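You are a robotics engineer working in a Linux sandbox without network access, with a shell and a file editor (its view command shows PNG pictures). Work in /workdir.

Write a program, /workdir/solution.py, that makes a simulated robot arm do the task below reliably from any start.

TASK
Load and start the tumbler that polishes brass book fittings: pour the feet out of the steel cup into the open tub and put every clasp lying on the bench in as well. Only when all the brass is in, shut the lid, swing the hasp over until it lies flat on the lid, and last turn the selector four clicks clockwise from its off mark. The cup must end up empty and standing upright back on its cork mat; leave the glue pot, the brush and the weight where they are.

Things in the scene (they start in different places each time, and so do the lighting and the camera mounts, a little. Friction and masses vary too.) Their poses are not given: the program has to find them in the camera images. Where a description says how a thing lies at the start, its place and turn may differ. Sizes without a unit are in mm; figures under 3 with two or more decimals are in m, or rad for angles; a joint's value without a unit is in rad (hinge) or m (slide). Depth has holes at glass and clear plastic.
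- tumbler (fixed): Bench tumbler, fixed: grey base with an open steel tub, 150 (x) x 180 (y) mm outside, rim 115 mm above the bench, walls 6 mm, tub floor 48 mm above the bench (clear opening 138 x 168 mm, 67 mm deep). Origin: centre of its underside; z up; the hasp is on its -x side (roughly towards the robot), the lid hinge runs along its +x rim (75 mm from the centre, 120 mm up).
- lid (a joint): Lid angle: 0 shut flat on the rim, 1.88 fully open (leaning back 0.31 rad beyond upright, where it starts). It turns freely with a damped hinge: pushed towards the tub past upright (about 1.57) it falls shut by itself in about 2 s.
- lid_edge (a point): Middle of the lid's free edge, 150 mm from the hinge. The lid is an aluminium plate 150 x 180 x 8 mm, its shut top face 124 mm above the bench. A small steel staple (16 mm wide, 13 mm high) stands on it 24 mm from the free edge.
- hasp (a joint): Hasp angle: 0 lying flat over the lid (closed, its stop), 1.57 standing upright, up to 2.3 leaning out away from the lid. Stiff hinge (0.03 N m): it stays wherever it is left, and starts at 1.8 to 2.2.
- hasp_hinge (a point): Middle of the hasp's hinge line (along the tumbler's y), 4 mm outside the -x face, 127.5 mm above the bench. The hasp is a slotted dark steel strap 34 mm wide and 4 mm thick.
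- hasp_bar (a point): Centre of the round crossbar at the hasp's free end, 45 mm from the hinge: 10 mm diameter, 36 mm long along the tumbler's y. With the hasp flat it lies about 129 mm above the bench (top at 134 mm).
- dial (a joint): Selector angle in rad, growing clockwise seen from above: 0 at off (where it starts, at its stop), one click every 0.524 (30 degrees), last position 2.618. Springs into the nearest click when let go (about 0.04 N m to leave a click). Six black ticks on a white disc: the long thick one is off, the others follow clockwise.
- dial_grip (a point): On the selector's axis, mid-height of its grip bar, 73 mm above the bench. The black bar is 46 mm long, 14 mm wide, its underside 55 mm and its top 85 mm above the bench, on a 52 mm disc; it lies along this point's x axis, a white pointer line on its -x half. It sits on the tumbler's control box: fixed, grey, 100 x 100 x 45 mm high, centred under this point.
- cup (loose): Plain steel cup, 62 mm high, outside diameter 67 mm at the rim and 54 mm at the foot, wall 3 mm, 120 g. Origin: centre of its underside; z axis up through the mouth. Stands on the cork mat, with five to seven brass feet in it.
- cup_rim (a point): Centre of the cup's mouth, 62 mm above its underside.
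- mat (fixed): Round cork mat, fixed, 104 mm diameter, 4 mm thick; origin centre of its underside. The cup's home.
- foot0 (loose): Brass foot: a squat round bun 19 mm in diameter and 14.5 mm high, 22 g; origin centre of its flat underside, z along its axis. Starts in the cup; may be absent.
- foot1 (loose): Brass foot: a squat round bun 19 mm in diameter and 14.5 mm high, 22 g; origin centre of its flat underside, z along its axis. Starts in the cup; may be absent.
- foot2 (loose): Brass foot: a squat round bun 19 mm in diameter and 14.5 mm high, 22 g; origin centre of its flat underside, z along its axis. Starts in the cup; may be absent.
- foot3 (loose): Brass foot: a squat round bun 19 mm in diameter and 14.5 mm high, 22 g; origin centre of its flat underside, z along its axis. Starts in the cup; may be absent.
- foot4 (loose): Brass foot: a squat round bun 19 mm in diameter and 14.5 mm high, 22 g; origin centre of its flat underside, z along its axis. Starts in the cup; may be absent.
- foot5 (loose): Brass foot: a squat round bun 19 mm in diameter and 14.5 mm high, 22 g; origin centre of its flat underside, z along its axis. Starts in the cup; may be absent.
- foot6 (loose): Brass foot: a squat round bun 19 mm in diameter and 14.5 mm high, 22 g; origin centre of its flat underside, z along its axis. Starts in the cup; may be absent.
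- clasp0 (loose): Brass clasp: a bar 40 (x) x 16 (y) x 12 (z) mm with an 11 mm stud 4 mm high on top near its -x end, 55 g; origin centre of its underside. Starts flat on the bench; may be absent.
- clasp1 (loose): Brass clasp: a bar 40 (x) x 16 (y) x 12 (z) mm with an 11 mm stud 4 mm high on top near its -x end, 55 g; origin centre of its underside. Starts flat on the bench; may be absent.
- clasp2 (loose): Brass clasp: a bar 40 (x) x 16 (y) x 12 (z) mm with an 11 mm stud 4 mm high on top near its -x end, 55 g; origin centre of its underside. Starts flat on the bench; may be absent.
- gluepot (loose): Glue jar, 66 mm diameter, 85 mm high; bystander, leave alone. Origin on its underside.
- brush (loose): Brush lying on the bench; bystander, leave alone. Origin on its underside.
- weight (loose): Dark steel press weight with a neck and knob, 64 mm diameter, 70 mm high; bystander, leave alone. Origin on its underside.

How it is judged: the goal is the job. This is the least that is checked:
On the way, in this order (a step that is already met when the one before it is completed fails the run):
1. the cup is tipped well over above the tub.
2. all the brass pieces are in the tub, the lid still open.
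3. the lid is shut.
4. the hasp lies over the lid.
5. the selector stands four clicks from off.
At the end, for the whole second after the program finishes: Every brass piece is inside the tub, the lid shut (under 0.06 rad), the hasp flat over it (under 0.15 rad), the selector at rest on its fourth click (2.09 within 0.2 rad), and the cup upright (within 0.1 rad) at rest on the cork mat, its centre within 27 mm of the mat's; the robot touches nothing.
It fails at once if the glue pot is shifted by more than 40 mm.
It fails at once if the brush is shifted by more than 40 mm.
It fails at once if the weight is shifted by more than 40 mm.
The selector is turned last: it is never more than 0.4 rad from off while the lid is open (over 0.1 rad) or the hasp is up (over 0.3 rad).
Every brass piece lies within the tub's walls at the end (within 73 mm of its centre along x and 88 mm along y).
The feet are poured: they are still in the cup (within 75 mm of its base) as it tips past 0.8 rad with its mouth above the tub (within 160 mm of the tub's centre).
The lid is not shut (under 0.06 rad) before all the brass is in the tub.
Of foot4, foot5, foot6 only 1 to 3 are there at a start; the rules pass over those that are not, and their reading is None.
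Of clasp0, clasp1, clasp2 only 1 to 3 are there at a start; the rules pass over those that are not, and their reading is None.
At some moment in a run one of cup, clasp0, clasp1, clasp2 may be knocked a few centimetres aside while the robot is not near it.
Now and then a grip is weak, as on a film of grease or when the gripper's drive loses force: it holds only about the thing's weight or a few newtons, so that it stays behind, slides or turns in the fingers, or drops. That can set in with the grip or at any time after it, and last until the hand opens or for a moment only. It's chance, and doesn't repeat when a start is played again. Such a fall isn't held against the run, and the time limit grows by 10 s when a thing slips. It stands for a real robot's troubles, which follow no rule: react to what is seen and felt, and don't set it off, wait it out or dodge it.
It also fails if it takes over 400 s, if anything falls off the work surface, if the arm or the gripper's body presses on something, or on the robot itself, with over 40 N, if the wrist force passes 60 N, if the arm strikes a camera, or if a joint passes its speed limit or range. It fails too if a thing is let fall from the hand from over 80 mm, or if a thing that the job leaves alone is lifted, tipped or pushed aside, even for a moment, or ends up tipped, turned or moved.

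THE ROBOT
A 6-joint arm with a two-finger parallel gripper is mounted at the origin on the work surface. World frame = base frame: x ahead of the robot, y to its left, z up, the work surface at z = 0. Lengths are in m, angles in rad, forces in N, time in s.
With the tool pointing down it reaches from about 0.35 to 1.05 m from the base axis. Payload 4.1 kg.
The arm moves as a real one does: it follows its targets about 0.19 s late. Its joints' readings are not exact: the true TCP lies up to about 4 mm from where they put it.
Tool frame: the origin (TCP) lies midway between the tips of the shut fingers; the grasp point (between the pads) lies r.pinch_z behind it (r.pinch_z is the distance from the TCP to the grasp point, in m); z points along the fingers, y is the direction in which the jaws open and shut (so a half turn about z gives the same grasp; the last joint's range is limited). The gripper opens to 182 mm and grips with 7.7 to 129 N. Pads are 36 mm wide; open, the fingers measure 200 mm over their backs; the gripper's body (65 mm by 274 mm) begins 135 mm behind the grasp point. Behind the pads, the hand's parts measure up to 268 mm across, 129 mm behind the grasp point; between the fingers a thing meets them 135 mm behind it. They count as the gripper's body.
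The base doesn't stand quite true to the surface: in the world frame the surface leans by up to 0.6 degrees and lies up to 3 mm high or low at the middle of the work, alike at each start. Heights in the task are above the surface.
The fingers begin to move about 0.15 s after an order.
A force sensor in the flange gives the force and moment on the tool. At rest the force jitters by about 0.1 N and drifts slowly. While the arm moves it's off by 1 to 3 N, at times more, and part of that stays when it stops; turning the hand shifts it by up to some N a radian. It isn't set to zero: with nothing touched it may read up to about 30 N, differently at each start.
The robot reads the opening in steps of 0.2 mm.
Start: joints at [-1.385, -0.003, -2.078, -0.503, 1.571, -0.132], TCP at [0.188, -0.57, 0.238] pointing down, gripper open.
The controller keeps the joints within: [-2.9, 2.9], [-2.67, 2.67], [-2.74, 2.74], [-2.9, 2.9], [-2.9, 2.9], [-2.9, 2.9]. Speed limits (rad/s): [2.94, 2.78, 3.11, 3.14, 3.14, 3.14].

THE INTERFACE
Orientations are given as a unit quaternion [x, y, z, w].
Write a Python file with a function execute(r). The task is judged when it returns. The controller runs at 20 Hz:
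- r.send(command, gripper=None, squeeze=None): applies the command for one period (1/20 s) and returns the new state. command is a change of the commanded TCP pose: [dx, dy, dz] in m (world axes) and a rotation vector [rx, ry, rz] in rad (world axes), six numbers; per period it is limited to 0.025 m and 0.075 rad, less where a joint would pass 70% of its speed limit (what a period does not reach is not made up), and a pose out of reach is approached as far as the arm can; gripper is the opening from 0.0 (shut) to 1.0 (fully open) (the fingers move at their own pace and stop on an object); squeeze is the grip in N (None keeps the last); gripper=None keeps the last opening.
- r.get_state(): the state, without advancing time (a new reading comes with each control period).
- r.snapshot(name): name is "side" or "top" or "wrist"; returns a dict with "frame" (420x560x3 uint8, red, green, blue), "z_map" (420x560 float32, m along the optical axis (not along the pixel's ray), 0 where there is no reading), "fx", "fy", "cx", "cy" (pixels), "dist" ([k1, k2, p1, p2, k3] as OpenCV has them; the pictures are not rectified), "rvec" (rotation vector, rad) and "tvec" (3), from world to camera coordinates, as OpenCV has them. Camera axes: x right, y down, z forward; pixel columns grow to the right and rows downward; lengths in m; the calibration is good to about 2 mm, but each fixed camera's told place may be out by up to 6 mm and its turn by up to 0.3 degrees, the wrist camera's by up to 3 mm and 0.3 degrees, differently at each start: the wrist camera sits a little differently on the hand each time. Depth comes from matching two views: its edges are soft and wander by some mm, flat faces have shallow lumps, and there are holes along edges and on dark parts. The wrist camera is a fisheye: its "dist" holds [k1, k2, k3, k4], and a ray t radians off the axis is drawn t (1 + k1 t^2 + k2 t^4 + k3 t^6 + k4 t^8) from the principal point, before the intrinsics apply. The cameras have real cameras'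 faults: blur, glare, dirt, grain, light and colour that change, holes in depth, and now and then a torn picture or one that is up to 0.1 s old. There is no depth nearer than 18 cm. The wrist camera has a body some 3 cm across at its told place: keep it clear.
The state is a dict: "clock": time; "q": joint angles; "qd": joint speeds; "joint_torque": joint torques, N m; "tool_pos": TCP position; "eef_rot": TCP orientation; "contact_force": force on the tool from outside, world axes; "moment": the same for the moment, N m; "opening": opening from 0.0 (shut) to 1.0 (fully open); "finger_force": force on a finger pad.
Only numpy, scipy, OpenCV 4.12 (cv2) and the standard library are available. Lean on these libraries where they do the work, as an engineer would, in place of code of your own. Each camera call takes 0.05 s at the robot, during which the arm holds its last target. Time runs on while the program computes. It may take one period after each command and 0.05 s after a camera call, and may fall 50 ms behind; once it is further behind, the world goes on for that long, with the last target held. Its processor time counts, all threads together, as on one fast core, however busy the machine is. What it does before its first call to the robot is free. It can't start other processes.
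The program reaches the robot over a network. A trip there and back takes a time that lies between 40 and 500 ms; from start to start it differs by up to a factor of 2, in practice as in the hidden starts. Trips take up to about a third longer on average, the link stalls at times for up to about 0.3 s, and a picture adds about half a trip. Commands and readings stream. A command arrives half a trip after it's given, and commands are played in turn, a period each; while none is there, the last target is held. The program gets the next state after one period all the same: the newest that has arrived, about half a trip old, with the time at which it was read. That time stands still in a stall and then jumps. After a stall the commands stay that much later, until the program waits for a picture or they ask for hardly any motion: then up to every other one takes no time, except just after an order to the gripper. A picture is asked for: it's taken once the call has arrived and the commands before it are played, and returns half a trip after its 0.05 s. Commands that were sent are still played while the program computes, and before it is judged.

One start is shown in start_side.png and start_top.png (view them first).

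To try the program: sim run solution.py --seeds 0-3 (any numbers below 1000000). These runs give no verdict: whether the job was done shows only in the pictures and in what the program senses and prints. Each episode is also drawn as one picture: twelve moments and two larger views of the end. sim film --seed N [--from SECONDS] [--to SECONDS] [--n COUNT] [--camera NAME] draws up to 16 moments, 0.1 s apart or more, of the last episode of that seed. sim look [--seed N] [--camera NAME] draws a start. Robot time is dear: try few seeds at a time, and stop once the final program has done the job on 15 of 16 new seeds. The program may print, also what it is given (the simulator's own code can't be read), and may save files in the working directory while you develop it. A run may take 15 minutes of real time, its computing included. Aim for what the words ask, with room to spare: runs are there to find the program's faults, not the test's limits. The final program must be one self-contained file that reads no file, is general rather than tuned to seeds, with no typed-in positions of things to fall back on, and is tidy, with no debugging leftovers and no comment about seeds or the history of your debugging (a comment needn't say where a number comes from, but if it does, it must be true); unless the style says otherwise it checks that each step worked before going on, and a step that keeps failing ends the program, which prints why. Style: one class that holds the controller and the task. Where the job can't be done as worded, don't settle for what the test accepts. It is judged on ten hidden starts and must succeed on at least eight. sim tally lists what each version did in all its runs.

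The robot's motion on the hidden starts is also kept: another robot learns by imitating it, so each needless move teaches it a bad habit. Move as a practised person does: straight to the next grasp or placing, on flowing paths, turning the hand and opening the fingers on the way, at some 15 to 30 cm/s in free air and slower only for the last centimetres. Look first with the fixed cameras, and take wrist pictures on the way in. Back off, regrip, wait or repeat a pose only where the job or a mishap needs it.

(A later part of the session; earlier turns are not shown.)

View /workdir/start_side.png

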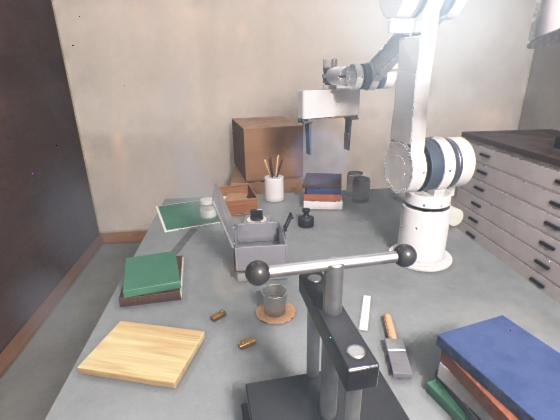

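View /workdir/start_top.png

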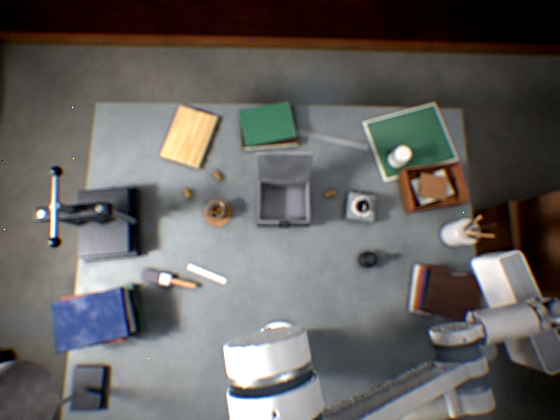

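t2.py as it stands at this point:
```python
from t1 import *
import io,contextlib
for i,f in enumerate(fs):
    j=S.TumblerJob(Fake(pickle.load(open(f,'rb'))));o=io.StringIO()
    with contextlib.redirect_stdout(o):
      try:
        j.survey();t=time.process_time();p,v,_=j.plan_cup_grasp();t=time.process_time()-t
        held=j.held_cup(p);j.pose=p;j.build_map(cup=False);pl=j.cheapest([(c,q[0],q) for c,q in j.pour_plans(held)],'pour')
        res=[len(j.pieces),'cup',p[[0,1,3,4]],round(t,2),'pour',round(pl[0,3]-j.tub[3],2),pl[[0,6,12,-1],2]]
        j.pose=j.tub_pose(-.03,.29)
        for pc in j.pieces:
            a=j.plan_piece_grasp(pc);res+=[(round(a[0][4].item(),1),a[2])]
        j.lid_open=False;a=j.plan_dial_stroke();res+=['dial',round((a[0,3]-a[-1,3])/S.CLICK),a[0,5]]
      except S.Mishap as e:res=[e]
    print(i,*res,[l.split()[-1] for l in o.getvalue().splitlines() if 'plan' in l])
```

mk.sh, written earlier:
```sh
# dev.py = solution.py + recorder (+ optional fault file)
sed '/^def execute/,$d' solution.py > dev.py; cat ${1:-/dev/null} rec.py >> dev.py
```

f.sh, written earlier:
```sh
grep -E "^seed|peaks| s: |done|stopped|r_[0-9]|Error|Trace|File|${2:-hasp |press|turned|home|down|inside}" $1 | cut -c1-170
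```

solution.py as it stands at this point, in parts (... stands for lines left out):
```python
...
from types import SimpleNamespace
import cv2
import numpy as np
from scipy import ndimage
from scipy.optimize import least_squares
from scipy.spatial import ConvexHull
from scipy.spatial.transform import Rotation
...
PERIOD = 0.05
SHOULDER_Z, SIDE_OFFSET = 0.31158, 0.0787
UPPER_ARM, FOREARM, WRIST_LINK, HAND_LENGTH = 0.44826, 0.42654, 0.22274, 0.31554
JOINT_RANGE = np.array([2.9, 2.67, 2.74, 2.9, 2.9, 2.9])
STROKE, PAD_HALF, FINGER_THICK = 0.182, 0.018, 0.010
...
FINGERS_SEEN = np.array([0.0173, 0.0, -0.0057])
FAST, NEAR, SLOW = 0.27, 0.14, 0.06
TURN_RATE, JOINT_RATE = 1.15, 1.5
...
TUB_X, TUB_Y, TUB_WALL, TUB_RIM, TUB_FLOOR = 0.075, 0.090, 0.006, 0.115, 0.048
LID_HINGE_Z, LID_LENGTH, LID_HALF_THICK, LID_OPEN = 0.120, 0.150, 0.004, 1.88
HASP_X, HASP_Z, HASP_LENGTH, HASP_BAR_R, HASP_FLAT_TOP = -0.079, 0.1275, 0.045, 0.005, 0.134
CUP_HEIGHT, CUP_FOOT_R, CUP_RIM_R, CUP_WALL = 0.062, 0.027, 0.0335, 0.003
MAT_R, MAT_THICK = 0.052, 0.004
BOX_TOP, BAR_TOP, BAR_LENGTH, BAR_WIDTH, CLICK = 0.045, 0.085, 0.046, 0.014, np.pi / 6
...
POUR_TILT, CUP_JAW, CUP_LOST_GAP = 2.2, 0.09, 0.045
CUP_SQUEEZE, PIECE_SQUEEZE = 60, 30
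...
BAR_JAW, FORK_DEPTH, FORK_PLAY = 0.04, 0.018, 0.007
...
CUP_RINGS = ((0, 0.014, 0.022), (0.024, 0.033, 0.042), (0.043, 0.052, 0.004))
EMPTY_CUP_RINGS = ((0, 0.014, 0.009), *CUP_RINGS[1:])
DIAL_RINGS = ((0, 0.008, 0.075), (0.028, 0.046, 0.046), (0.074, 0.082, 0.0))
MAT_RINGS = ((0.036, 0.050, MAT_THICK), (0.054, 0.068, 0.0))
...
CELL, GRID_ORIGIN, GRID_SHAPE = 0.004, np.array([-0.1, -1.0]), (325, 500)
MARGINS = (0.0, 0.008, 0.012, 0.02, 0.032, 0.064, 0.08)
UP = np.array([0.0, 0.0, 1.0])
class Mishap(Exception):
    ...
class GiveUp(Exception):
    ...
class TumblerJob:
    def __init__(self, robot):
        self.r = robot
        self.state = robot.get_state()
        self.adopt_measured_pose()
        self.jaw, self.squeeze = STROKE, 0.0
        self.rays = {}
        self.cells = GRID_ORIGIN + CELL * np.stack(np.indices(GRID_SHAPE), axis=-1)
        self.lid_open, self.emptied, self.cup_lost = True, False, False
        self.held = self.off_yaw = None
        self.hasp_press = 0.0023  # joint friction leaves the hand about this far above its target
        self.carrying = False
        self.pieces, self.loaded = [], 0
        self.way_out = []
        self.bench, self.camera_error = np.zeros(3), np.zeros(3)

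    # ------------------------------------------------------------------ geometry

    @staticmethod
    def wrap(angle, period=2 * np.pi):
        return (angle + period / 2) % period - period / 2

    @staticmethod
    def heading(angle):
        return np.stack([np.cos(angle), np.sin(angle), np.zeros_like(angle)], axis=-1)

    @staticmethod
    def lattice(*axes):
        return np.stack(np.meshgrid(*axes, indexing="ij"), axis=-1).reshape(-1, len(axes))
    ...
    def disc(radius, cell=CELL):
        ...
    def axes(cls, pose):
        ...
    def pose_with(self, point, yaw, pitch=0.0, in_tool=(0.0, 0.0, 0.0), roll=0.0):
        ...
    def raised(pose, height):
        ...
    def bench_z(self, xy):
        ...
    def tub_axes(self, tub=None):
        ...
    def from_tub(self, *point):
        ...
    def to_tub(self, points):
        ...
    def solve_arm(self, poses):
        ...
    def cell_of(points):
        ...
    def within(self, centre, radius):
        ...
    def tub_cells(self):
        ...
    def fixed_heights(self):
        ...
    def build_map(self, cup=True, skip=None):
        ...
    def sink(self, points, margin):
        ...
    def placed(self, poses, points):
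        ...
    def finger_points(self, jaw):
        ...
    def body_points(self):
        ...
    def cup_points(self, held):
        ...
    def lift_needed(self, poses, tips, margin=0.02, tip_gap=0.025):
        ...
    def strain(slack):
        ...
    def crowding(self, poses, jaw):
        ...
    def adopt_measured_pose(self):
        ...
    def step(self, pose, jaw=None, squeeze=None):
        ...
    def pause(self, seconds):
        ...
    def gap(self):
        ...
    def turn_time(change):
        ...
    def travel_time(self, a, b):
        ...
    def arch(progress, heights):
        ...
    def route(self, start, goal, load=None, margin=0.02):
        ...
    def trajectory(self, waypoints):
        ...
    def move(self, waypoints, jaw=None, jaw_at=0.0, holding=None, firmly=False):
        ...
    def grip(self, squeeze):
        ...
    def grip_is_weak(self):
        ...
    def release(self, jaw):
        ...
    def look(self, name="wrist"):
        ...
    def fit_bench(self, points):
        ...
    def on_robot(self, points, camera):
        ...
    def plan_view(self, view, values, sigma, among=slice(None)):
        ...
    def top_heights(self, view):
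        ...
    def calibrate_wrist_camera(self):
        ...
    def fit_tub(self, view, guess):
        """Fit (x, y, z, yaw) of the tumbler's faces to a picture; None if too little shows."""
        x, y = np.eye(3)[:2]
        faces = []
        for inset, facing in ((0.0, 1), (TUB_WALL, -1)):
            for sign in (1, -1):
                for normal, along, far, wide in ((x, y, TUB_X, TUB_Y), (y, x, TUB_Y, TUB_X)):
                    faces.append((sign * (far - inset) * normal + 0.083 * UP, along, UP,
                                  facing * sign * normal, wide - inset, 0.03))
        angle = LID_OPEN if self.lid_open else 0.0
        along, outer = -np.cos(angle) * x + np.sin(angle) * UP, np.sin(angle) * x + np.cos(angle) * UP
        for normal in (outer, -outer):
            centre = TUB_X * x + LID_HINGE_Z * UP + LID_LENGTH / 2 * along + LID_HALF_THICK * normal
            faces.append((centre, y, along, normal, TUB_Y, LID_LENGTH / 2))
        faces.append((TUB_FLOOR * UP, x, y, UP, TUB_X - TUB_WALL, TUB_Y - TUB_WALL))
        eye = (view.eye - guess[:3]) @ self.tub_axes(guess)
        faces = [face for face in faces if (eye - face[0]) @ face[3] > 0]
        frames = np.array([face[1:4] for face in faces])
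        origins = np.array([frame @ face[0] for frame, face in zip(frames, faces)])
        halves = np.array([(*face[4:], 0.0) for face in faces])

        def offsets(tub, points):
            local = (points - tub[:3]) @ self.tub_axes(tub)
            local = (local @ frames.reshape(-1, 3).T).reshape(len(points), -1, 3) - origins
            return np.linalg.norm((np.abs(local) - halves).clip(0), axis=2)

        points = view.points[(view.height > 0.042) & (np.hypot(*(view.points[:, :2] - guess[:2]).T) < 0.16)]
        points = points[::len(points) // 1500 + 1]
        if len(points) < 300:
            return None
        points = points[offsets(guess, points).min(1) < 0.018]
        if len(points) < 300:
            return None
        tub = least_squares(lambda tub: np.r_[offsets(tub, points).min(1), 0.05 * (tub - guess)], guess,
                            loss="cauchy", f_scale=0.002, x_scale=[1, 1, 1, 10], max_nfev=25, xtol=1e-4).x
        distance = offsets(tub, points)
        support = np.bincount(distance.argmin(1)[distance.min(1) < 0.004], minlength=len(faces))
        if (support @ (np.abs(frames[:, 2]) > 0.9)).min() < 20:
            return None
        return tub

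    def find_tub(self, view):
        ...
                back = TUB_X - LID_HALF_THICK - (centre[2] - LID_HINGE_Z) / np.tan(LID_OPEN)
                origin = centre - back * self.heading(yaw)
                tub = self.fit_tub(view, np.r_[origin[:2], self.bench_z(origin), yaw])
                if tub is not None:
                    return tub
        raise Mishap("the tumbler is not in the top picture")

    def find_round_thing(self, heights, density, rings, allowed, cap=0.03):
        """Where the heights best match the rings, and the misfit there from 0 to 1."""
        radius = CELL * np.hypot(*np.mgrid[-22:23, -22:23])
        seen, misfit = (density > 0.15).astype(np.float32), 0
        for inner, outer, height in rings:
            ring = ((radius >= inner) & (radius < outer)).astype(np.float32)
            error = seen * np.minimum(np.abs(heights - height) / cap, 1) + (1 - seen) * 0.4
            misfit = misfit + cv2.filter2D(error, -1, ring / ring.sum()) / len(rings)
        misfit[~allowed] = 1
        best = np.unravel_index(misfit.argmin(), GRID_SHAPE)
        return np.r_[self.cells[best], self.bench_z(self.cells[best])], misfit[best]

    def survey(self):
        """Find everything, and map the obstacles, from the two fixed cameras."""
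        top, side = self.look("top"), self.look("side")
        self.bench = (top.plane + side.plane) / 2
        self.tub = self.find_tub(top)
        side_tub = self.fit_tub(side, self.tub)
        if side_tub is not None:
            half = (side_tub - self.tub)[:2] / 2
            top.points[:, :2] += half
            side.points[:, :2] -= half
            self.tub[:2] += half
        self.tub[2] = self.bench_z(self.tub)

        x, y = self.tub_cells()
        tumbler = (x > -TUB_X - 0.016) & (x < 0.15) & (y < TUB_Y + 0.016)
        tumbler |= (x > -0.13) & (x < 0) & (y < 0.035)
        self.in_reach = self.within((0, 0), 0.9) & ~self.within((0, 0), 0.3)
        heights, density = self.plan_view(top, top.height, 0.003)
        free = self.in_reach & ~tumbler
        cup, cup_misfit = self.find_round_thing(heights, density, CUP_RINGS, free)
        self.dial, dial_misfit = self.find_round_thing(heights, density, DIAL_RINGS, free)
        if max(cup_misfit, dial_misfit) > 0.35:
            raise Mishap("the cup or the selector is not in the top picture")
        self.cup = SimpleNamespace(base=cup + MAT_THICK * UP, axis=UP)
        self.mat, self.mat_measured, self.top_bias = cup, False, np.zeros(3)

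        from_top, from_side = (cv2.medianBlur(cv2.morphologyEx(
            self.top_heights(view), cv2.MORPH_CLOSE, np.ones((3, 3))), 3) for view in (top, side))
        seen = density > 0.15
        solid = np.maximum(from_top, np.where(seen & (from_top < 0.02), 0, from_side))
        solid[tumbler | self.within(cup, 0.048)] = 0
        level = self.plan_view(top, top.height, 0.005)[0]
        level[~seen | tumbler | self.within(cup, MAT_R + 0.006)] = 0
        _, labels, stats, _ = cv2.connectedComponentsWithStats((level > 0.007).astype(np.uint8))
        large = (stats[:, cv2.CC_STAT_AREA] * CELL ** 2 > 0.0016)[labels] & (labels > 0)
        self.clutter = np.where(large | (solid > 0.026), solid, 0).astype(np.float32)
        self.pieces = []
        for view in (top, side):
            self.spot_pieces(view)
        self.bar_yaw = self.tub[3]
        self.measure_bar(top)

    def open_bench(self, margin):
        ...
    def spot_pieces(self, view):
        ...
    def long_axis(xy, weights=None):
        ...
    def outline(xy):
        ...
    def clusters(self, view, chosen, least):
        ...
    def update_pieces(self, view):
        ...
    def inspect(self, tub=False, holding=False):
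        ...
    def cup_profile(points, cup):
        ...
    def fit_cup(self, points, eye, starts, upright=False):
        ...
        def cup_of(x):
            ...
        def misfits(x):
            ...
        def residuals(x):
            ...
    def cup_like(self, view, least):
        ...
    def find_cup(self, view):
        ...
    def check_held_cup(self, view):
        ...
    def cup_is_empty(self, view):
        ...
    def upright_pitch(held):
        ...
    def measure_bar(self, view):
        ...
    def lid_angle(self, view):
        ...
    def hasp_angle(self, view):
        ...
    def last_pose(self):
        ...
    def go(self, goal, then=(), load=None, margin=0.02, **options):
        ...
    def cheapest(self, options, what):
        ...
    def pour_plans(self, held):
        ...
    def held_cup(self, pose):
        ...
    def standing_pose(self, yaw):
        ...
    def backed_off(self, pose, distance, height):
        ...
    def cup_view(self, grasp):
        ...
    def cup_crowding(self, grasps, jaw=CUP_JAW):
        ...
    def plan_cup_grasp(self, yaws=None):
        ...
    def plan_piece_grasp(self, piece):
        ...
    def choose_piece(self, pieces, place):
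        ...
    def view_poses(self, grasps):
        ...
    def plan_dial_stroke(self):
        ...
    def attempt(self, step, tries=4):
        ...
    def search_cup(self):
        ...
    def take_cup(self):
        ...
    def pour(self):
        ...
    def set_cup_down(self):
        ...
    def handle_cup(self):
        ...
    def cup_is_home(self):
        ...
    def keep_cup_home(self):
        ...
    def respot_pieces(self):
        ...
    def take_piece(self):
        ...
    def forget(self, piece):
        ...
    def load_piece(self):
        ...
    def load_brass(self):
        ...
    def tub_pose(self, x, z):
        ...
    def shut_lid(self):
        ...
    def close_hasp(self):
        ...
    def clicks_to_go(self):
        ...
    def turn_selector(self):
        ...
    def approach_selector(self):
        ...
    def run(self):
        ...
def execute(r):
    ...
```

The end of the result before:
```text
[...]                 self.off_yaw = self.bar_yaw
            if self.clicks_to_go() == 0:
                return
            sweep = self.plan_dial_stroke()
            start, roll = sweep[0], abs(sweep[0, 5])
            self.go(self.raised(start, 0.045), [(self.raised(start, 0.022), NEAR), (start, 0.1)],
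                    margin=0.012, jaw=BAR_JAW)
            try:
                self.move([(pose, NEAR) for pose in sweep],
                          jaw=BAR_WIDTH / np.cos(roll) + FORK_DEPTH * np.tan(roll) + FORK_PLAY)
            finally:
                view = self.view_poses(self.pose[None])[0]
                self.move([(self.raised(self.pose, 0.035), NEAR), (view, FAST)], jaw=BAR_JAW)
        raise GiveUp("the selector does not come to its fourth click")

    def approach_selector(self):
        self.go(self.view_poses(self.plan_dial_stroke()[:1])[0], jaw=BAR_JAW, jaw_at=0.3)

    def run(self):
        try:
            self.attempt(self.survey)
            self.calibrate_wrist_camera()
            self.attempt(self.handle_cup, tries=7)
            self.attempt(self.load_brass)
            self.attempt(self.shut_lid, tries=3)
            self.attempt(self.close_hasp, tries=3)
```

```bash
cd /workdir && sed -n 1298,1320p solution.py; cat edlib.py; grep -n "tub=True\|wrap(\|disc(\|adopt_measured\|standing = \|\.per_cell\|free_force" solution.py; awk 'length>120' solution.py | wc -l; cat f.sh; cat mk.sh; cat ver.py | head -50
```

```text
            self.attempt(self.load_brass)
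            self.attempt(self.shut_lid, tries=3)
            self.attempt(self.close_hasp, tries=3)
            if not self.cup_is_home():
                self.attempt(self.handle_cup)
            self.attempt(self.approach_selector)
            if not self.keep_cup_home():
                self.attempt(self.approach_selector)
            self.attempt(self.turn_selector)
            self.keep_cup_home()
            print(f"done at {self.state['clock']:.1f} s: feet poured, {self.loaded} more piece(s) loaded")
        except GiveUp as reason:
            print(f"stopped: {reason}")


def execute(r):
    TumblerJob(r).run()
s=open('/workdir/solution.py').read()
def rep(a,b):
    global s
    assert s.count(a)==1,(s.count(a),a)
    s=s.replace(a,b)
def fn(name,new):
    "replace a whole method"
    global s
    import re
    i=s.index('    def %s('%name); m=re.compile(r'\n\n(    def |    @|    # ---|\ndef )').search(s,i)
    s=s[:i]+new.strip('\n')+s[m.start():]
def save(): open('/workdir/solution.py','w').write(s)
65:        self.adopt_measured_pose()
80:    def wrap(angle, period=2 * np.pi):
92:    def disc(radius, cell=CELL):
108:        pose = np.r_[point, bearing + self.wrap(yaw - bearing), pitch, roll]
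207:            heights = cv2.dilate(heights, self.disc(margin - grown))
261:    def adopt_measured_pose(self):
337:            force = self.state["contact_force"] - self.free_force
381:        self.free_force = self.state["contact_force"]
517:        count, labels = cv2.connectedComponents(cv2.dilate(occupied, self.disc(CELL)))
594:        return self.in_reach & (cv2.dilate(taken.astype(np.uint8), self.disc(margin)) == 0)
606:        peaks = (score == cv2.dilate(score, self.disc(0.028))) & (score > 1.15)
631:        labels = cv2.connectedComponents((counts >= view.per_cell).astype(np.uint8))[1].ravel()[cells]
641:        tall = cv2.dilate((self.top_heights(view) > 0.026).astype(np.uint8), self.disc(CELL)) > 0
725:        ground = cv2.dilate(self.fixed_heights(), self.disc(0.008))[self.cell_of(view.points)]
739:        standing = share
766:        ground = cv2.dilate(self.fixed_heights(), self.disc(0.008))[self.cell_of(view.points)]
1062:        self.check_held_cup(self.inspect(tub=True, holding=True))
1214:                self.inspect(tub=True)
0
grep -E "^seed|peaks| s: |done|stopped|r_[0-9]|Error|Trace|File|${2:-hasp |press|turned|home|down|inside}" $1 | cut -c1-170
# dev.py = solution.py + recorder (+ optional fault file)
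sed '/^def execute/,$d' solution.py > dev.py; cat ${1:-/dev/null} rec.py >> dev.py
from v import *
import sys,re
t=open(sys.argv[1]).read();names=re.findall(r'seed (\d+): .*?(r_\d+_-?\d+)',t,re.S);films=dict(re.findall(r'seed (\d+) drawn, picture: (\S+)',t));out=[]
for sd,nm in names:
    log,pics=pickle.load(open('data/%s.pkl'%nm,'rb'))
    w=[p for p in pics if p[0]=='wrist' and p[3]['lid_open'] and abs(p[3]['pose'][2]-.295)<.012][-1][1]['frame'][:320,:,::-1]
    f=cv2.imread(films[sd]);im=np.hstack([cv2.convertScaleAbs(w[100:320,170:420],alpha=1.3),f[785:1005,215:385],f[765:985,740:1100]]);cv2.putText(im,sd,(5,22),0,.8,(0,255,255),2);out.append(im)
if len(out)%2:out.append(out[0]*0)
cv2.imwrite('pics/s.png',cv2.resize(np.vstack([np.hstack(out[i:i+2]) for i in range(0,len(out),2)]),None,fx=1.25,fy=1.25,interpolation=cv2.INTER_CUBIC))
```

```bash
cd /workdir && cat > e.py <<'EOF'
from edlib import *
import edlib
rep('''        self.r = robot
        self.state = robot.get_state()
        self.adopt_measured_pose()
        self.jaw, self.squeeze = STROKE, 0.0
        self.rays = {}
        self.cells = GRID_ORIGIN + CELL * np.stack(np.indices(GRID_SHAPE), axis=-1)
        self.lid_open, self.emptied, self.cup_lost = True, False, False
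        self.held = self.off_yaw = None
        self.hasp_press = 0.0023  # joint friction leaves the hand about this far above its target
        self.carrying = False
        self.pieces, self.loaded = [], 0
        self.way_out = []
        self.bench, self.camera_error = np.zeros(3), np.zeros(3)
''','''        self.r = robot
        self.state = robot.get_state()

        # What was last commanded, and the retreat that the next move is to begin with.
        self.rotation = Rotation.from_quat(self.state["eef_rot"])
        axes = self.rotation.as_matrix()
        self.pose = self.pose_with(self.state["tool_pos"], np.arctan2(axes[0, 1], -axes[1, 1]),
                                   np.arctan2(axes[2, 0], -axes[2, 2]))
        self.jaw, self.squeeze, self.way_out = STROKE, 0.0, []

        # The sensors' offsets.
        self.free_force = self.state["contact_force"]
        self.camera_error, self.top_bias, self.rays = np.zeros(3), np.zeros(3), {}

        # The scene, which the survey fills in and the wrist pictures refine.
        self.cells = GRID_ORIGIN + CELL * np.stack(np.indices(GRID_SHAPE), axis=-1)
        self.in_reach = self.within((0, 0), 0.9) & ~self.within((0, 0), 0.3)
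        self.bench, self.pieces = np.zeros(3), []
        self.tub = self.cup = self.mat = self.dial = self.bar_yaw = self.clutter = self.map = None

        # How far the job has come.
        self.lid_open, self.emptied, self.cup_lost, self.mat_measured = True, False, False, False
        self.held = None  # the cup's pose in the tool frame while it is in the hand
        self.carrying, self.loaded = False, 0
        self.off_yaw = None  # the heading of the selector's bar before it was touched
        self.hasp_press = 0.0023  # joint friction leaves the hand about this far above its target
''')
rep('''    def wrap(angle, period=2 * np.pi):
        return (angle + period / 2) % period - period / 2
''','''    def wrap(angle):
        return (angle + np.pi) % (2 * np.pi) - np.pi
''')
rep('''    def disc(radius, cell=CELL):
        n = round(radius / cell)''','''    def disc(radius):
        n = round(radius / CELL)''')
rep('''    def adopt_measured_pose(self):
        self.rotation = Rotation.from_quat(self.state["eef_rot"])
        axes, position = self.rotation.as_matrix(), self.state["tool_pos"]
        yaw = np.arctan2(axes[0, 1], -axes[1, 1])
        self.pose = self.pose_with(position, yaw, np.arctan2(axes[2, 0], -axes[2, 2]))

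''','')
rep('''        angle = LID_OPEN if self.lid_open else 0.0
        along, outer = -np.cos(angle) * x + np.sin(angle) * UP, np.sin(angle) * x + np.cos(angle) * UP
''','''        along, outer = -np.cos(LID_OPEN) * x + np.sin(LID_OPEN) * UP, np.sin(LID_OPEN) * x + np.cos(LID_OPEN) * UP
''')
rep("Fit (x, y, z, yaw) of the tumbler's faces","Fit (x, y, z, yaw) of the open tumbler's faces")
rep("        standing = share\n","")
rep('''        self.in_reach = self.within((0, 0), 0.9) & ~self.within((0, 0), 0.3)
        heights, density''','''        heights, density''')
rep('''        self.cup = SimpleNamespace(base=cup + MAT_THICK * UP, axis=UP)
        self.mat, self.mat_measured, self.top_bias = cup, False, np.zeros(3)
''','''        self.mat, self.cup = cup, SimpleNamespace(base=cup + MAT_THICK * UP, axis=UP)
''')
rep('''        self.bar_yaw = self.tub[3]
        self.measure_bar(top)''','''        self.bar_yaw = self.tub[3]  # only picks the side to look from, should the bar not show here
        self.measure_bar(top)''')
rep('''s: feet poured, {self.loaded} more piece(s) loaded")''','''s: cup emptied, {self.loaded} piece(s) loaded from the bench")''')
save()
EOF
python3 e.py && python3 -m py_compile solution.py && (python3 -m pyflakes solution.py 2>&1 | head); awk 'length>120' solution.py; OMP_NUM_THREADS=1 python3 t2.py 2>&1 | tail -30; cat rec.py; sim --help 2>&1 | head -30
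```

```text
0 1 cup [ 0.514  0.325  0.262 -1.05 ] 0.12 pour 1.49 [0.154 0.16  0.171 0.147] (0.0, 0.038) dial 4 0.0 []
1 1 cup [ 0.459  0.361 -1.047 -1.05 ] 0.18 pour -1.49 [0.152 0.159 0.171 0.146] (0.0, 0.038) dial 4 0.0 []
2 3 cup [ 0.421  0.185  0.785 -1.05 ] 0.19 pour 1.49 [0.16  0.166 0.178 0.152] (0.0, 0.038) (0.0, 0.062) (0.0, 0.038) dial 4 0.0 []
3 3 cup [ 0.574  0.2   -1.833  0.75 ] 0.19 pour -1.65 [0.147 0.16  0.177 0.146] (0.0, 0.038) (0.0, 0.038) (0.0, 0.062) dial 4 0.0 []
4 1 cup [ 0.399 -0.211 -1.047 -1.05 ] 0.18 pour -1.49 [0.15  0.157 0.169 0.144] (0.0, 0.038) dial 4 -0.13 []
5 1 cup [ 0.38  -0.207 -1.571 -0.9  ] 0.19 pour -1.49 [0.147 0.157 0.173 0.144] (0.0, 0.051000000000000004) dial 4 -0.26 []
6 2 cup [ 0.482 -0.327 -1.309 -0.9  ] 0.19 pour -1.49 [0.155 0.165 0.181 0.152] (0.0, 0.038) (0.0, 0.062) dial 4 0.13 []
7 2 cup [ 0.522  0.353  0.262 -1.05 ] 0.18 pour 1.49 [0.153 0.159 0.17  0.146] (0.0, 0.038) (0.0, 0.038) dial 4 0.0 []
8 3 cup [ 0.463  0.251  0.524 -1.05 ] 0.19 pour 1.49 [0.155 0.16  0.171 0.147] (0.0, 0.038) (0.0, 0.062) (0.0, 0.038) dial 4 0.0 []
9 2 cup [ 0.517 -0.235 -2.094 -1.05 ] 0.19 pour -1.49 [0.153 0.16  0.172 0.147] (0.0, 0.027) (0.0, 0.062) dial 4 0.0 []
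10 1 cup [ 0.51  -0.388 -1.833  0.75 ] 0.18 pour -1.65 [0.147 0.16  0.177 0.145] (0.0, 0.038) dial 4 0.26 []
11 3 cup [ 0.321 -0.391 -2.356  1.05 ] 0.2 pour -1.65 [0.168 0.167 0.171 0.143] (0.0, 0.062) (0.4, 0.038) (0.0, 0.038) dial 4 0.26 []
12 3 cup [ 0.341 -0.379 -2.356  1.05 ] 0.19 pour -1.65 [0.156 0.162 0.174 0.149] (0.0, 0.062) (0.0, 0.038) (-0.4, 0.038) dial 4 0.0 []
13 3 cup [ 0.417  0.225  0.785 -1.05 ] 0.2 pour 1.49 [0.156 0.162 0.173 0.149] (0.0, 0.038) (0.0, 0.062) (0.0, 0.038) dial 4 0.0 []
14 2 cup [ 0.412 -0.271 -1.571 -0.9  ] 0.19 pour -1.49 [0.153 0.163 0.179 0.15 ] (0.0, 0.038) (0.0, 0.038) dial 4 0.0 []
15 3 cup [ 0.494  0.404 -0.    -1.05 ] 0.19 pour 1.49 [0.155 0.16  0.172 0.147] (0.0, 0.038) (0.0, 0.038) (0.0, 0.038) dial 4 0.0 []
16 1 cup [ 0.314 -0.376  0.    -1.05 ] 0.18 pour -1.49 [0.154 0.161 0.173 0.147] (0.0, 0.038) dial 4 0.0 []
17 2 cup [ 0.559  0.255  1.047 -1.05 ] 0.19 pour 1.49 [0.153 0.159 0.17  0.146] (0.0, 0.038) (0.0, 0.038) dial 4 0.0 []
18 2 cup [ 0.45  -0.339 -1.309 -0.9  ] 0.2 pour -1.49 [0.152 0.162 0.178 0.149] (0.0, 0.038) (0.0, 0.027) dial 4 0.0 []
19 3 cup [ 0.513 -0.243 -2.094 -1.05 ] 0.21 pour -1.49 [0.152 0.159 0.171 0.146] (0.0, 0.038) (0.0, 0.038) (0.0, 0.062) dial 4 0.0 []
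20 2 cup [ 0.467  0.295  0.524 -1.05 ] 0.17 pour 1.49 [0.148 0.154 0.165 0.141] (-0.4, 0.062) (0.0, 0.038) dial 4 0.0 []
21 3 cup [ 0.566  0.2   -1.833  0.75 ] 0.2 pour -1.65 [0.152 0.164 0.182 0.15 ] (0.0, 0.038) (0.0, 0.038) (0.0, 0.038) dial 4 0.0 []
22 3 cup [ 0.47   0.368  0.    -1.05 ] 0.19 pour 1.29 [0.158 0.17  0.179 0.193] (0.0, 0.038) (0.0, 0.038) (0.0, 0.062) dial 4 0.0 []
23 3 cup [ 0.405 -0.213 -0.785 -1.05 ] 0.2 pour -1.29 [0.154 0.165 0.169 0.168] (0.0, 0.038) (0.0, 0.038) (0.0, 0.038) dial 4 0.0 []
import pickle, traceback
class Rec:
    def __init__(s,r): s.r=r; s.pinch_z=r.pinch_z; s.log=[]; s.pics=[]
    def get_state(s): return s.r.get_state()
    def send(s,c,gripper=None,squeeze=None):
        if 'fault' in globals(): gripper,squeeze=fault(s,gripper,squeeze)
        st=s.r.send(c,gripper=gripper,squeeze=squeeze); s.log.append((st,s.job.pose,gripper)); return st
    def snapshot(s,n):
        p=s.r.snapshot(n); j=s.job; s.pics.append((n,p,s.r.get_state(),{k:getattr(j,k,None) for k in('pose','tub','bench','dial','mat','lid_open')})); return p
def execute(r):
    w=Rec(r); w.job=TumblerJob(w)
    try: w.job.run()
    except BaseException: print(traceback.format_exc())
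    t=w.job.tub; name='r_%d_%d'%(round(t[0]*1000),round(t[1]*1000)); print(name)
    pickle.dump((w.log,w.pics),open('/workdir/data/%s.pkl'%name,'wb'))
usage: sim [-h] {run,look,film,tally} ...

positional arguments:
  {run,look,film,tally}

options:
  -h, --help            show this help message and exit
```

```bash
cd /workdir && cat fault.py; (echo "MODE='C'"; cat fault.py) > fm.py; sh mk.sh fm.py; sim run dev.py --seeds 17 > oC.txt 2>&1; cat oC.txt | cut -c1-200;  (echo "MODE='B'"; cat fault.py) > fm.py; sh mk.sh fm.py; sim run dev.py --seeds 18 > oB.txt 2>&1; cat oB.txt | cut -c1-200
```

```text
def fault(s,g,sq):
    j=s.job
    if not hasattr(s,'fs'): s.fs=0;s.n=0
    if s.fs==0 and j.held is not None:
        tilt=abs(j.upright_pitch(j.held)-j.pose[4]);s.top=max(getattr(s,'top',0),tilt)
        if {'A':True,'B':j.pose[2]>0.075,'C':tilt>0.5,'D':tilt>2.15,'F':tilt>.3,'E':s.top>2 and j.pose[2]<0.085}[MODE]:
            if MODE=='F': s.fs=2;print('FAULT F');return g,7.7
            s.fs=1;print('FAULT',MODE,j.state['clock']);return (j.gap()+0.02)/STROKE,sq
    if s.fs==1:
        s.n+=1
        if s.n==5: s.fs=2;return (0.0 if g is None else g),sq
    return g,sq
seed 17: stopped at 19.82 s: the force at the wrist passed 60 N (19.82 s, 1.52 s of it while the program computed)
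  peaks (forces smoothed over 0.04 s; joint_speed as a share of its limit): {'wrist_N': 60.2, 'joint_speed': 0.45}
  printed:
    FAULT C 8.925
    9.5 s: handle_cup: the grip has gone weak
    10.9 s: handle_cup: the load slipped out of the fingers
    17.4 s: handle_cup: the hand met something
    Traceback (most recent call last):
      File "/workdir/dev.py", line 1340, in execute
        try: w.job.run()
             ~~~~~~~~~^^
      File "/workdir/dev.py", line 1300, in run
        self.attempt(self.handle_cup, tries=7)
        ~~~~~~~~~~~~^^^^^^^^^^^^^^^^^^^^^^^^^^
      File "/workdir/dev.py", line 1010, in attempt
        return step()
      File "/workdir/dev.py", line 1109, in handle_cup
        self.take_cup()
        ~~~~~~~~~~~~~^^
      File "/workdir/dev.py", line 1048, in take_cup
        self.move([(lined_up, FAST), (self.backed_off(pose, 0.012, 0), NEAR), (pose, SLOW)], jaw=jaw)
        ~~~~~~~~~^^^^^^^^^^^^^^^^^^^^^^^^^^^^^^^^^^^^^^^^^^^^^^^^^^^^^^^^^^^^^^^^^^^^^^^^^^^^^^^^^^^^
      File "/workdir/dev.py", line 347, in move
        self.step(earlier)
        ~~~~~~~~~^^^^^^^^^
      File "/workdir/dev.py", line 279, in step
        self.state = self.r.send(command, gripper=None if jaw is None else jaw / STROKE, squeeze=squeeze)
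                     ~~~~~~~~~~~^^^^^^^^^^^^^^^^^^^^^^^^^^^^^^^^^^^^^^^^^^^^^^^^^^^^^^^^^^^^^^^^^^^^^^^^^
      File "/workdir/dev.py", line 1335, in send
        st=s.r.send(c,gripper=gripper,squeeze=squeeze); s.log.append((st,s.job.pose,gripper)); return st
    Over: ended
    
    r_551_-73
seed 17 drawn, picture: /workdir/pics/film_62_17.png
1 run
seed 18: ran (66.62 s, 2.09 s of it while the program computed)
  peaks (forces smoothed over 0.04 s; joint_speed as a share of its limit): {'wrist_N': 7.93, 'joint_speed': 0.48}
  printed:
    FAULT B 9.1917
    9.8 s: handle_cup: the grip has gone weak
    11.2 s: handle_cup: the load slipped out of the fingers
    38.5 s: load_piece: the brass is not where it was seen
    done at 65.1 s: cup emptied, 2 piece(s) loaded from the bench
    r_600_4
seed 18 drawn, picture: /workdir/pics/film_63_18.png
1 run
```

View /workdir/pics/film_62_17.png

View /workdir/pics/film_63_18.png

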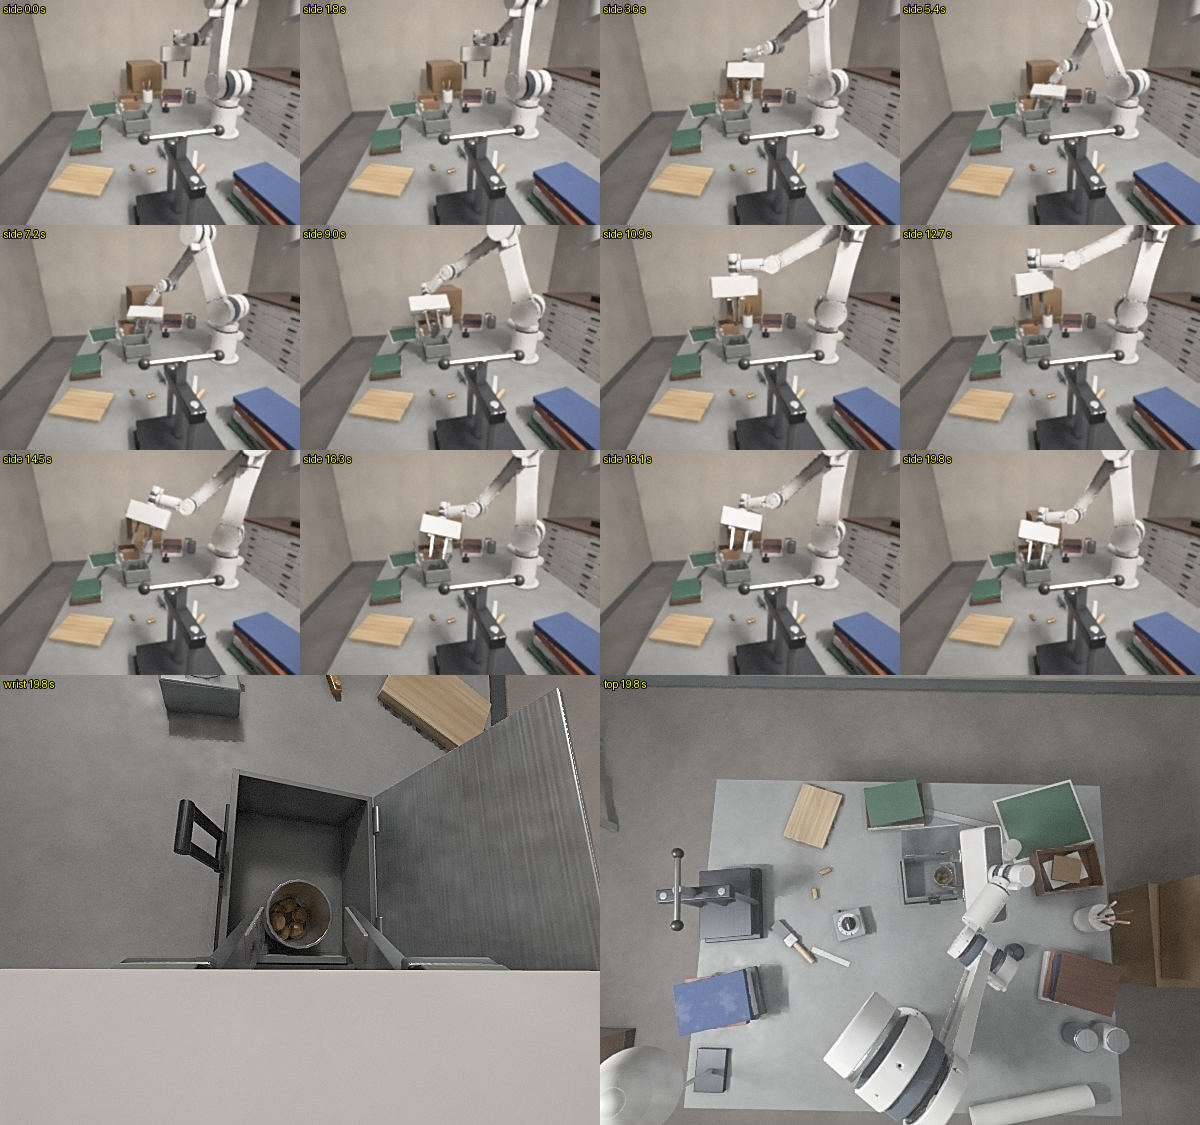

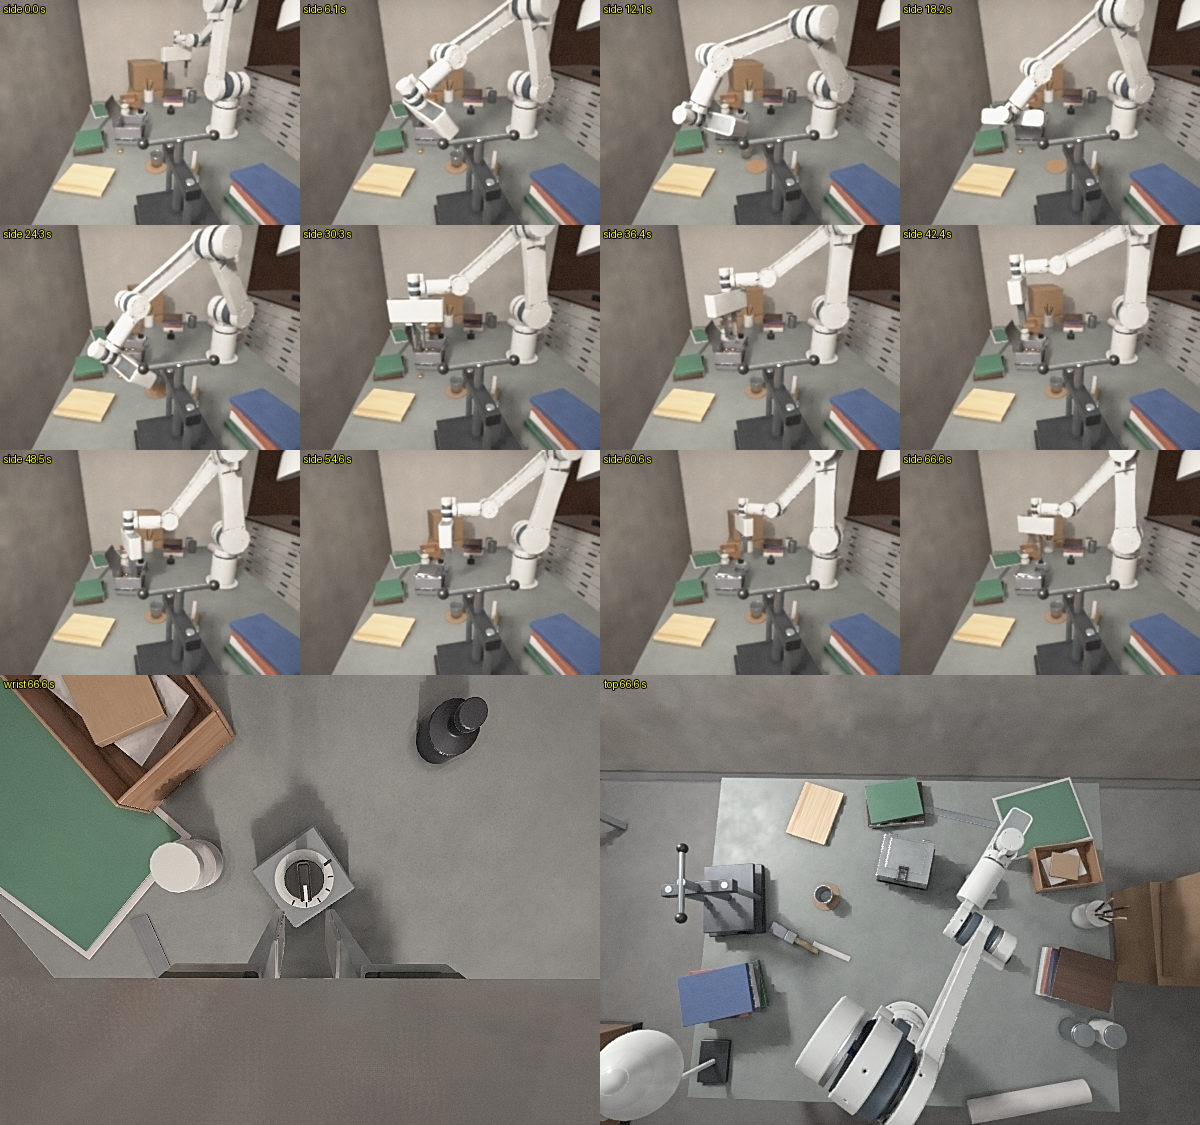

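```bash
cd /workdir && cat lg.py; python3 lg.py r_551_-73 14.5 20 3 | cut -c1-200; python3 - <<'EOF'
import pickle,numpy as np
np.set_printoptions(precision=4,suppress=True)
log,pics=pickle.load(open('data/r_551_-73.pkl','rb'))
for p in pics: print(p[0],round(p[2]['clock'],1),p[3]['pose'],p[3]['tub'])
EOF
```

```text
from v import *
import sys
np.set_printoptions(precision=1,suppress=True,linewidth=170)
log,pics=pickle.load(open('data/%s.pkl'%sys.argv[1],'rb'))
for st,p,g in [l for l in log if float(sys.argv[2])<l[0]['clock']<float(sys.argv[3])][::int(sys.argv[4])]:
    print('%.2f'%st['clock'],(st['tool_pos']*1000),(p[:3]*1000),'%.2f %.2f'%(p[3],p[4]),'F',st['contact_force'],'gap %.1f ff %.1f'%(st['opening']*182,st['finger_force']),g)
14.52 [ 533.7 -141.4  221.9] [ 532.9 -147.9  209.5] 1.46 0.38 F [ 9.3 -2.7 -4.4] gap 78.0 ff 0.0 None
14.65 [ 533.5 -144.5  219.3] [ 532.5 -149.5  201.7] 1.56 0.40 F [ 9.1 -1.7 -2.4] gap 78.0 ff 0.0 None
14.79 [ 533.6 -148.2  214.8] [ 532.5 -149.7  199.6] 1.57 0.40 F [ 8.1 -2.7 -4.6] gap 78.0 ff 0.0 None
15.50 [ 532.6 -150.1  200.7] [ 532.5 -149.7  199.6] 1.57 0.40 F [ 8.9 -2.6 -3.9] gap 78.0 ff 0.0 0.4285714285714286
15.65 [ 532.6 -150.2  200.5] [ 533.7 -148.9  195.8] 1.59 0.40 F [ 9.1 -2.5 -3.5] gap 78.0 ff 0.0 None
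15.80 [ 532.7 -150.3  200.2] [ 540.  -144.5  175. ] 1.69 0.40 F [ 8.6 -2.1 -2.5] gap 78.0 ff 0.0 None
15.95 [ 534.2 -151.5  194.7] [ 547.9 -137.8  145.6] 1.80 0.40 F [ 8.5 -1.  -2. ] gap 78.0 ff 0.0 None
16.10 [ 540.3 -150.6  175.9] [ 552.  -131.7  122.9] 1.83 0.40 F [ 9.  -3.6 -3.9] gap 78.0 ff 0.0 None
16.24 [ 546.  -142.6  149.9] [ 554.5 -126.   104.3] 1.83 0.40 F [ 9.8 -1.9 -5.1] gap 78.0 ff 0.0 None
16.41 [ 553.  -137.6  125.8] [ 556.4 -121.5   92. ] 1.83 0.40 F [ 9.7 -1.7 -3.5] gap 78.0 ff 0.0 None
16.54 [ 558.6 -134.9  112. ] [ 557.4 -119.2   87. ] 1.83 0.40 F [6.4 2.8 8.3] gap 78.0 ff 5.0 None
16.68 [ 561.8 -129.9  101.3] [ 557.6 -118.9   86.5] 1.83 0.40 F [-2.5 14.9 39.6] gap 78.0 ff 17.4 None
16.85 [ 563.6 -126.9   95.4] [ 556.9 -120.5   89.6] 1.83 0.40 F [-4.9 15.1 44.4] gap 78.0 ff 19.5 None
17.01 [ 564.  -126.4   94.5] [ 555.2 -124.4   99.3] 1.83 0.40 F [-7.7 15.  48.5] gap 78.0 ff 20.2 None
17.16 [ 563.2 -126.    95. ] [ 552.9 -129.7  116.3] 1.83 0.40 F [16.3  5.8 12.4] gap 78.0 ff 6.7 None
17.31 [ 556.  -123.    97.8] [ 549.7 -135.7  137.3] 1.82 0.40 F [ 9.9 -1.6 -4.5] gap 78.0 ff 0.0 None
17.45 [ 552.4 -125.4  111.9] [ 542.9 -142.3  165. ] 1.73 0.40 F [10.1 -1.9 -5.1] gap 78.0 ff 0.0 None
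17.58 [ 550.8 -131.5  131.2] [ 542.8 -143.9  169. ] 1.74 0.40 F [ 9.3 -1.1 -4.7] gap 78.0 ff 0.0 0.4285714285714286
17.76 [ 549.2 -142.7  161.6] [ 542.1 -150.5  186.6] 1.79 0.40 F [ 9.9 -2.5 -1.4] gap 78.0 ff 0.0 None
17.91 [ 541.7 -141.8  167.6] [ 541.6 -155.4  199.8] 1.83 0.40 F [ 8.9 -0.8 -4.9] gap 78.0 ff 0.0 None
18.05 [ 540.  -145.4  180.3] [ 541.5 -155.8  201. ] 1.83 0.40 F [10.8 -1.8 -5.5] gap 78.0 ff 0.0 None
18.68 [ 541.4 -155.7  201.1] [ 541.6 -155.8  200.7] 1.83 0.40 F [ 9.3 -1.2 -2.8] gap 78.0 ff 0.0 None
18.83 [ 541.5 -156.1  201.5] [ 542.9 -152.9  191.7] 1.83 0.40 F [ 8.9 -1.3 -3.6] gap 78.0 ff 0.0 None
18.99 [ 541.5 -156.1  201.5] [ 547.  -144.2  164. ] 1.83 0.40 F [ 9.  -1.4 -3.7] gap 78.0 ff 0.0 None
19.12 [ 546.8 -160.4  200.5] [ 551.  -135.5  135.5] 1.83 0.40 F [10.4 -2.9 -1.6] gap 78.0 ff 0.0 None
19.28 [ 549.6 -156.5  174. ] [ 553.7 -129.2  114.5] 1.83 0.40 F [ 8.8 -2.6 -1.4] gap 78.0 ff 0.0 None
19.45 [ 552.3 -147.2  142. ] [ 556.  -123.9   97.9] 1.83 0.40 F [ 8.5 -2.1 -3.4] gap 78.0 ff 0.0 None
19.58 [ 555.6 -141.1  123.2] [ 557.6 -120.2   88.7] 1.83 0.40 F [ 1.5  7.5 23.1] gap 78.0 ff 10.7 None
19.74 [ 561.  -133.9  108.5] [ 557.2 -121.2   90.9] 1.83 0.40 F [-6.  19.  46.5] gap 78.0 ff 20.7 None
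top 0.2 [ 0.1874 -0.5695  0.2378 -1.253  -0.0014  0.    ] None
side 0.6 [ 0.1874 -0.5695  0.2378 -1.253  -0.0014  0.    ] None
wrist 1.3 [ 0.1874 -0.5695  0.2378 -1.253  -0.0014  0.    ] [ 0.5513 -0.0729  0.0005  0.1164]
wrist 4.0 [ 0.5008 -0.2789  0.1436 -1.8326 -0.5775  0.    ] [ 0.5513 -0.0729  0.0005  0.1164]
wrist 8.1 [ 0.554  -0.1479  0.1549 -1.3752 -1.05    0.    ] [ 0.5513 -0.0729  0.0005  0.1164]
wrist 11.4 [ 0.5431 -0.0974  0.2633 -1.3864 -0.0699  0.    ] [ 0.5513 -0.0729  0.0005  0.1164]
wrist 15.2 [ 0.5325 -0.1497  0.1996  1.5708  0.4    -0.3   ] [ 0.5513 -0.0729  0.0005  0.1164]
wrist 18.4 [ 0.5415 -0.1558  0.201   1.8326  0.4    -0.3   ] [ 0.5513 -0.0729  0.0005  0.1164]
```

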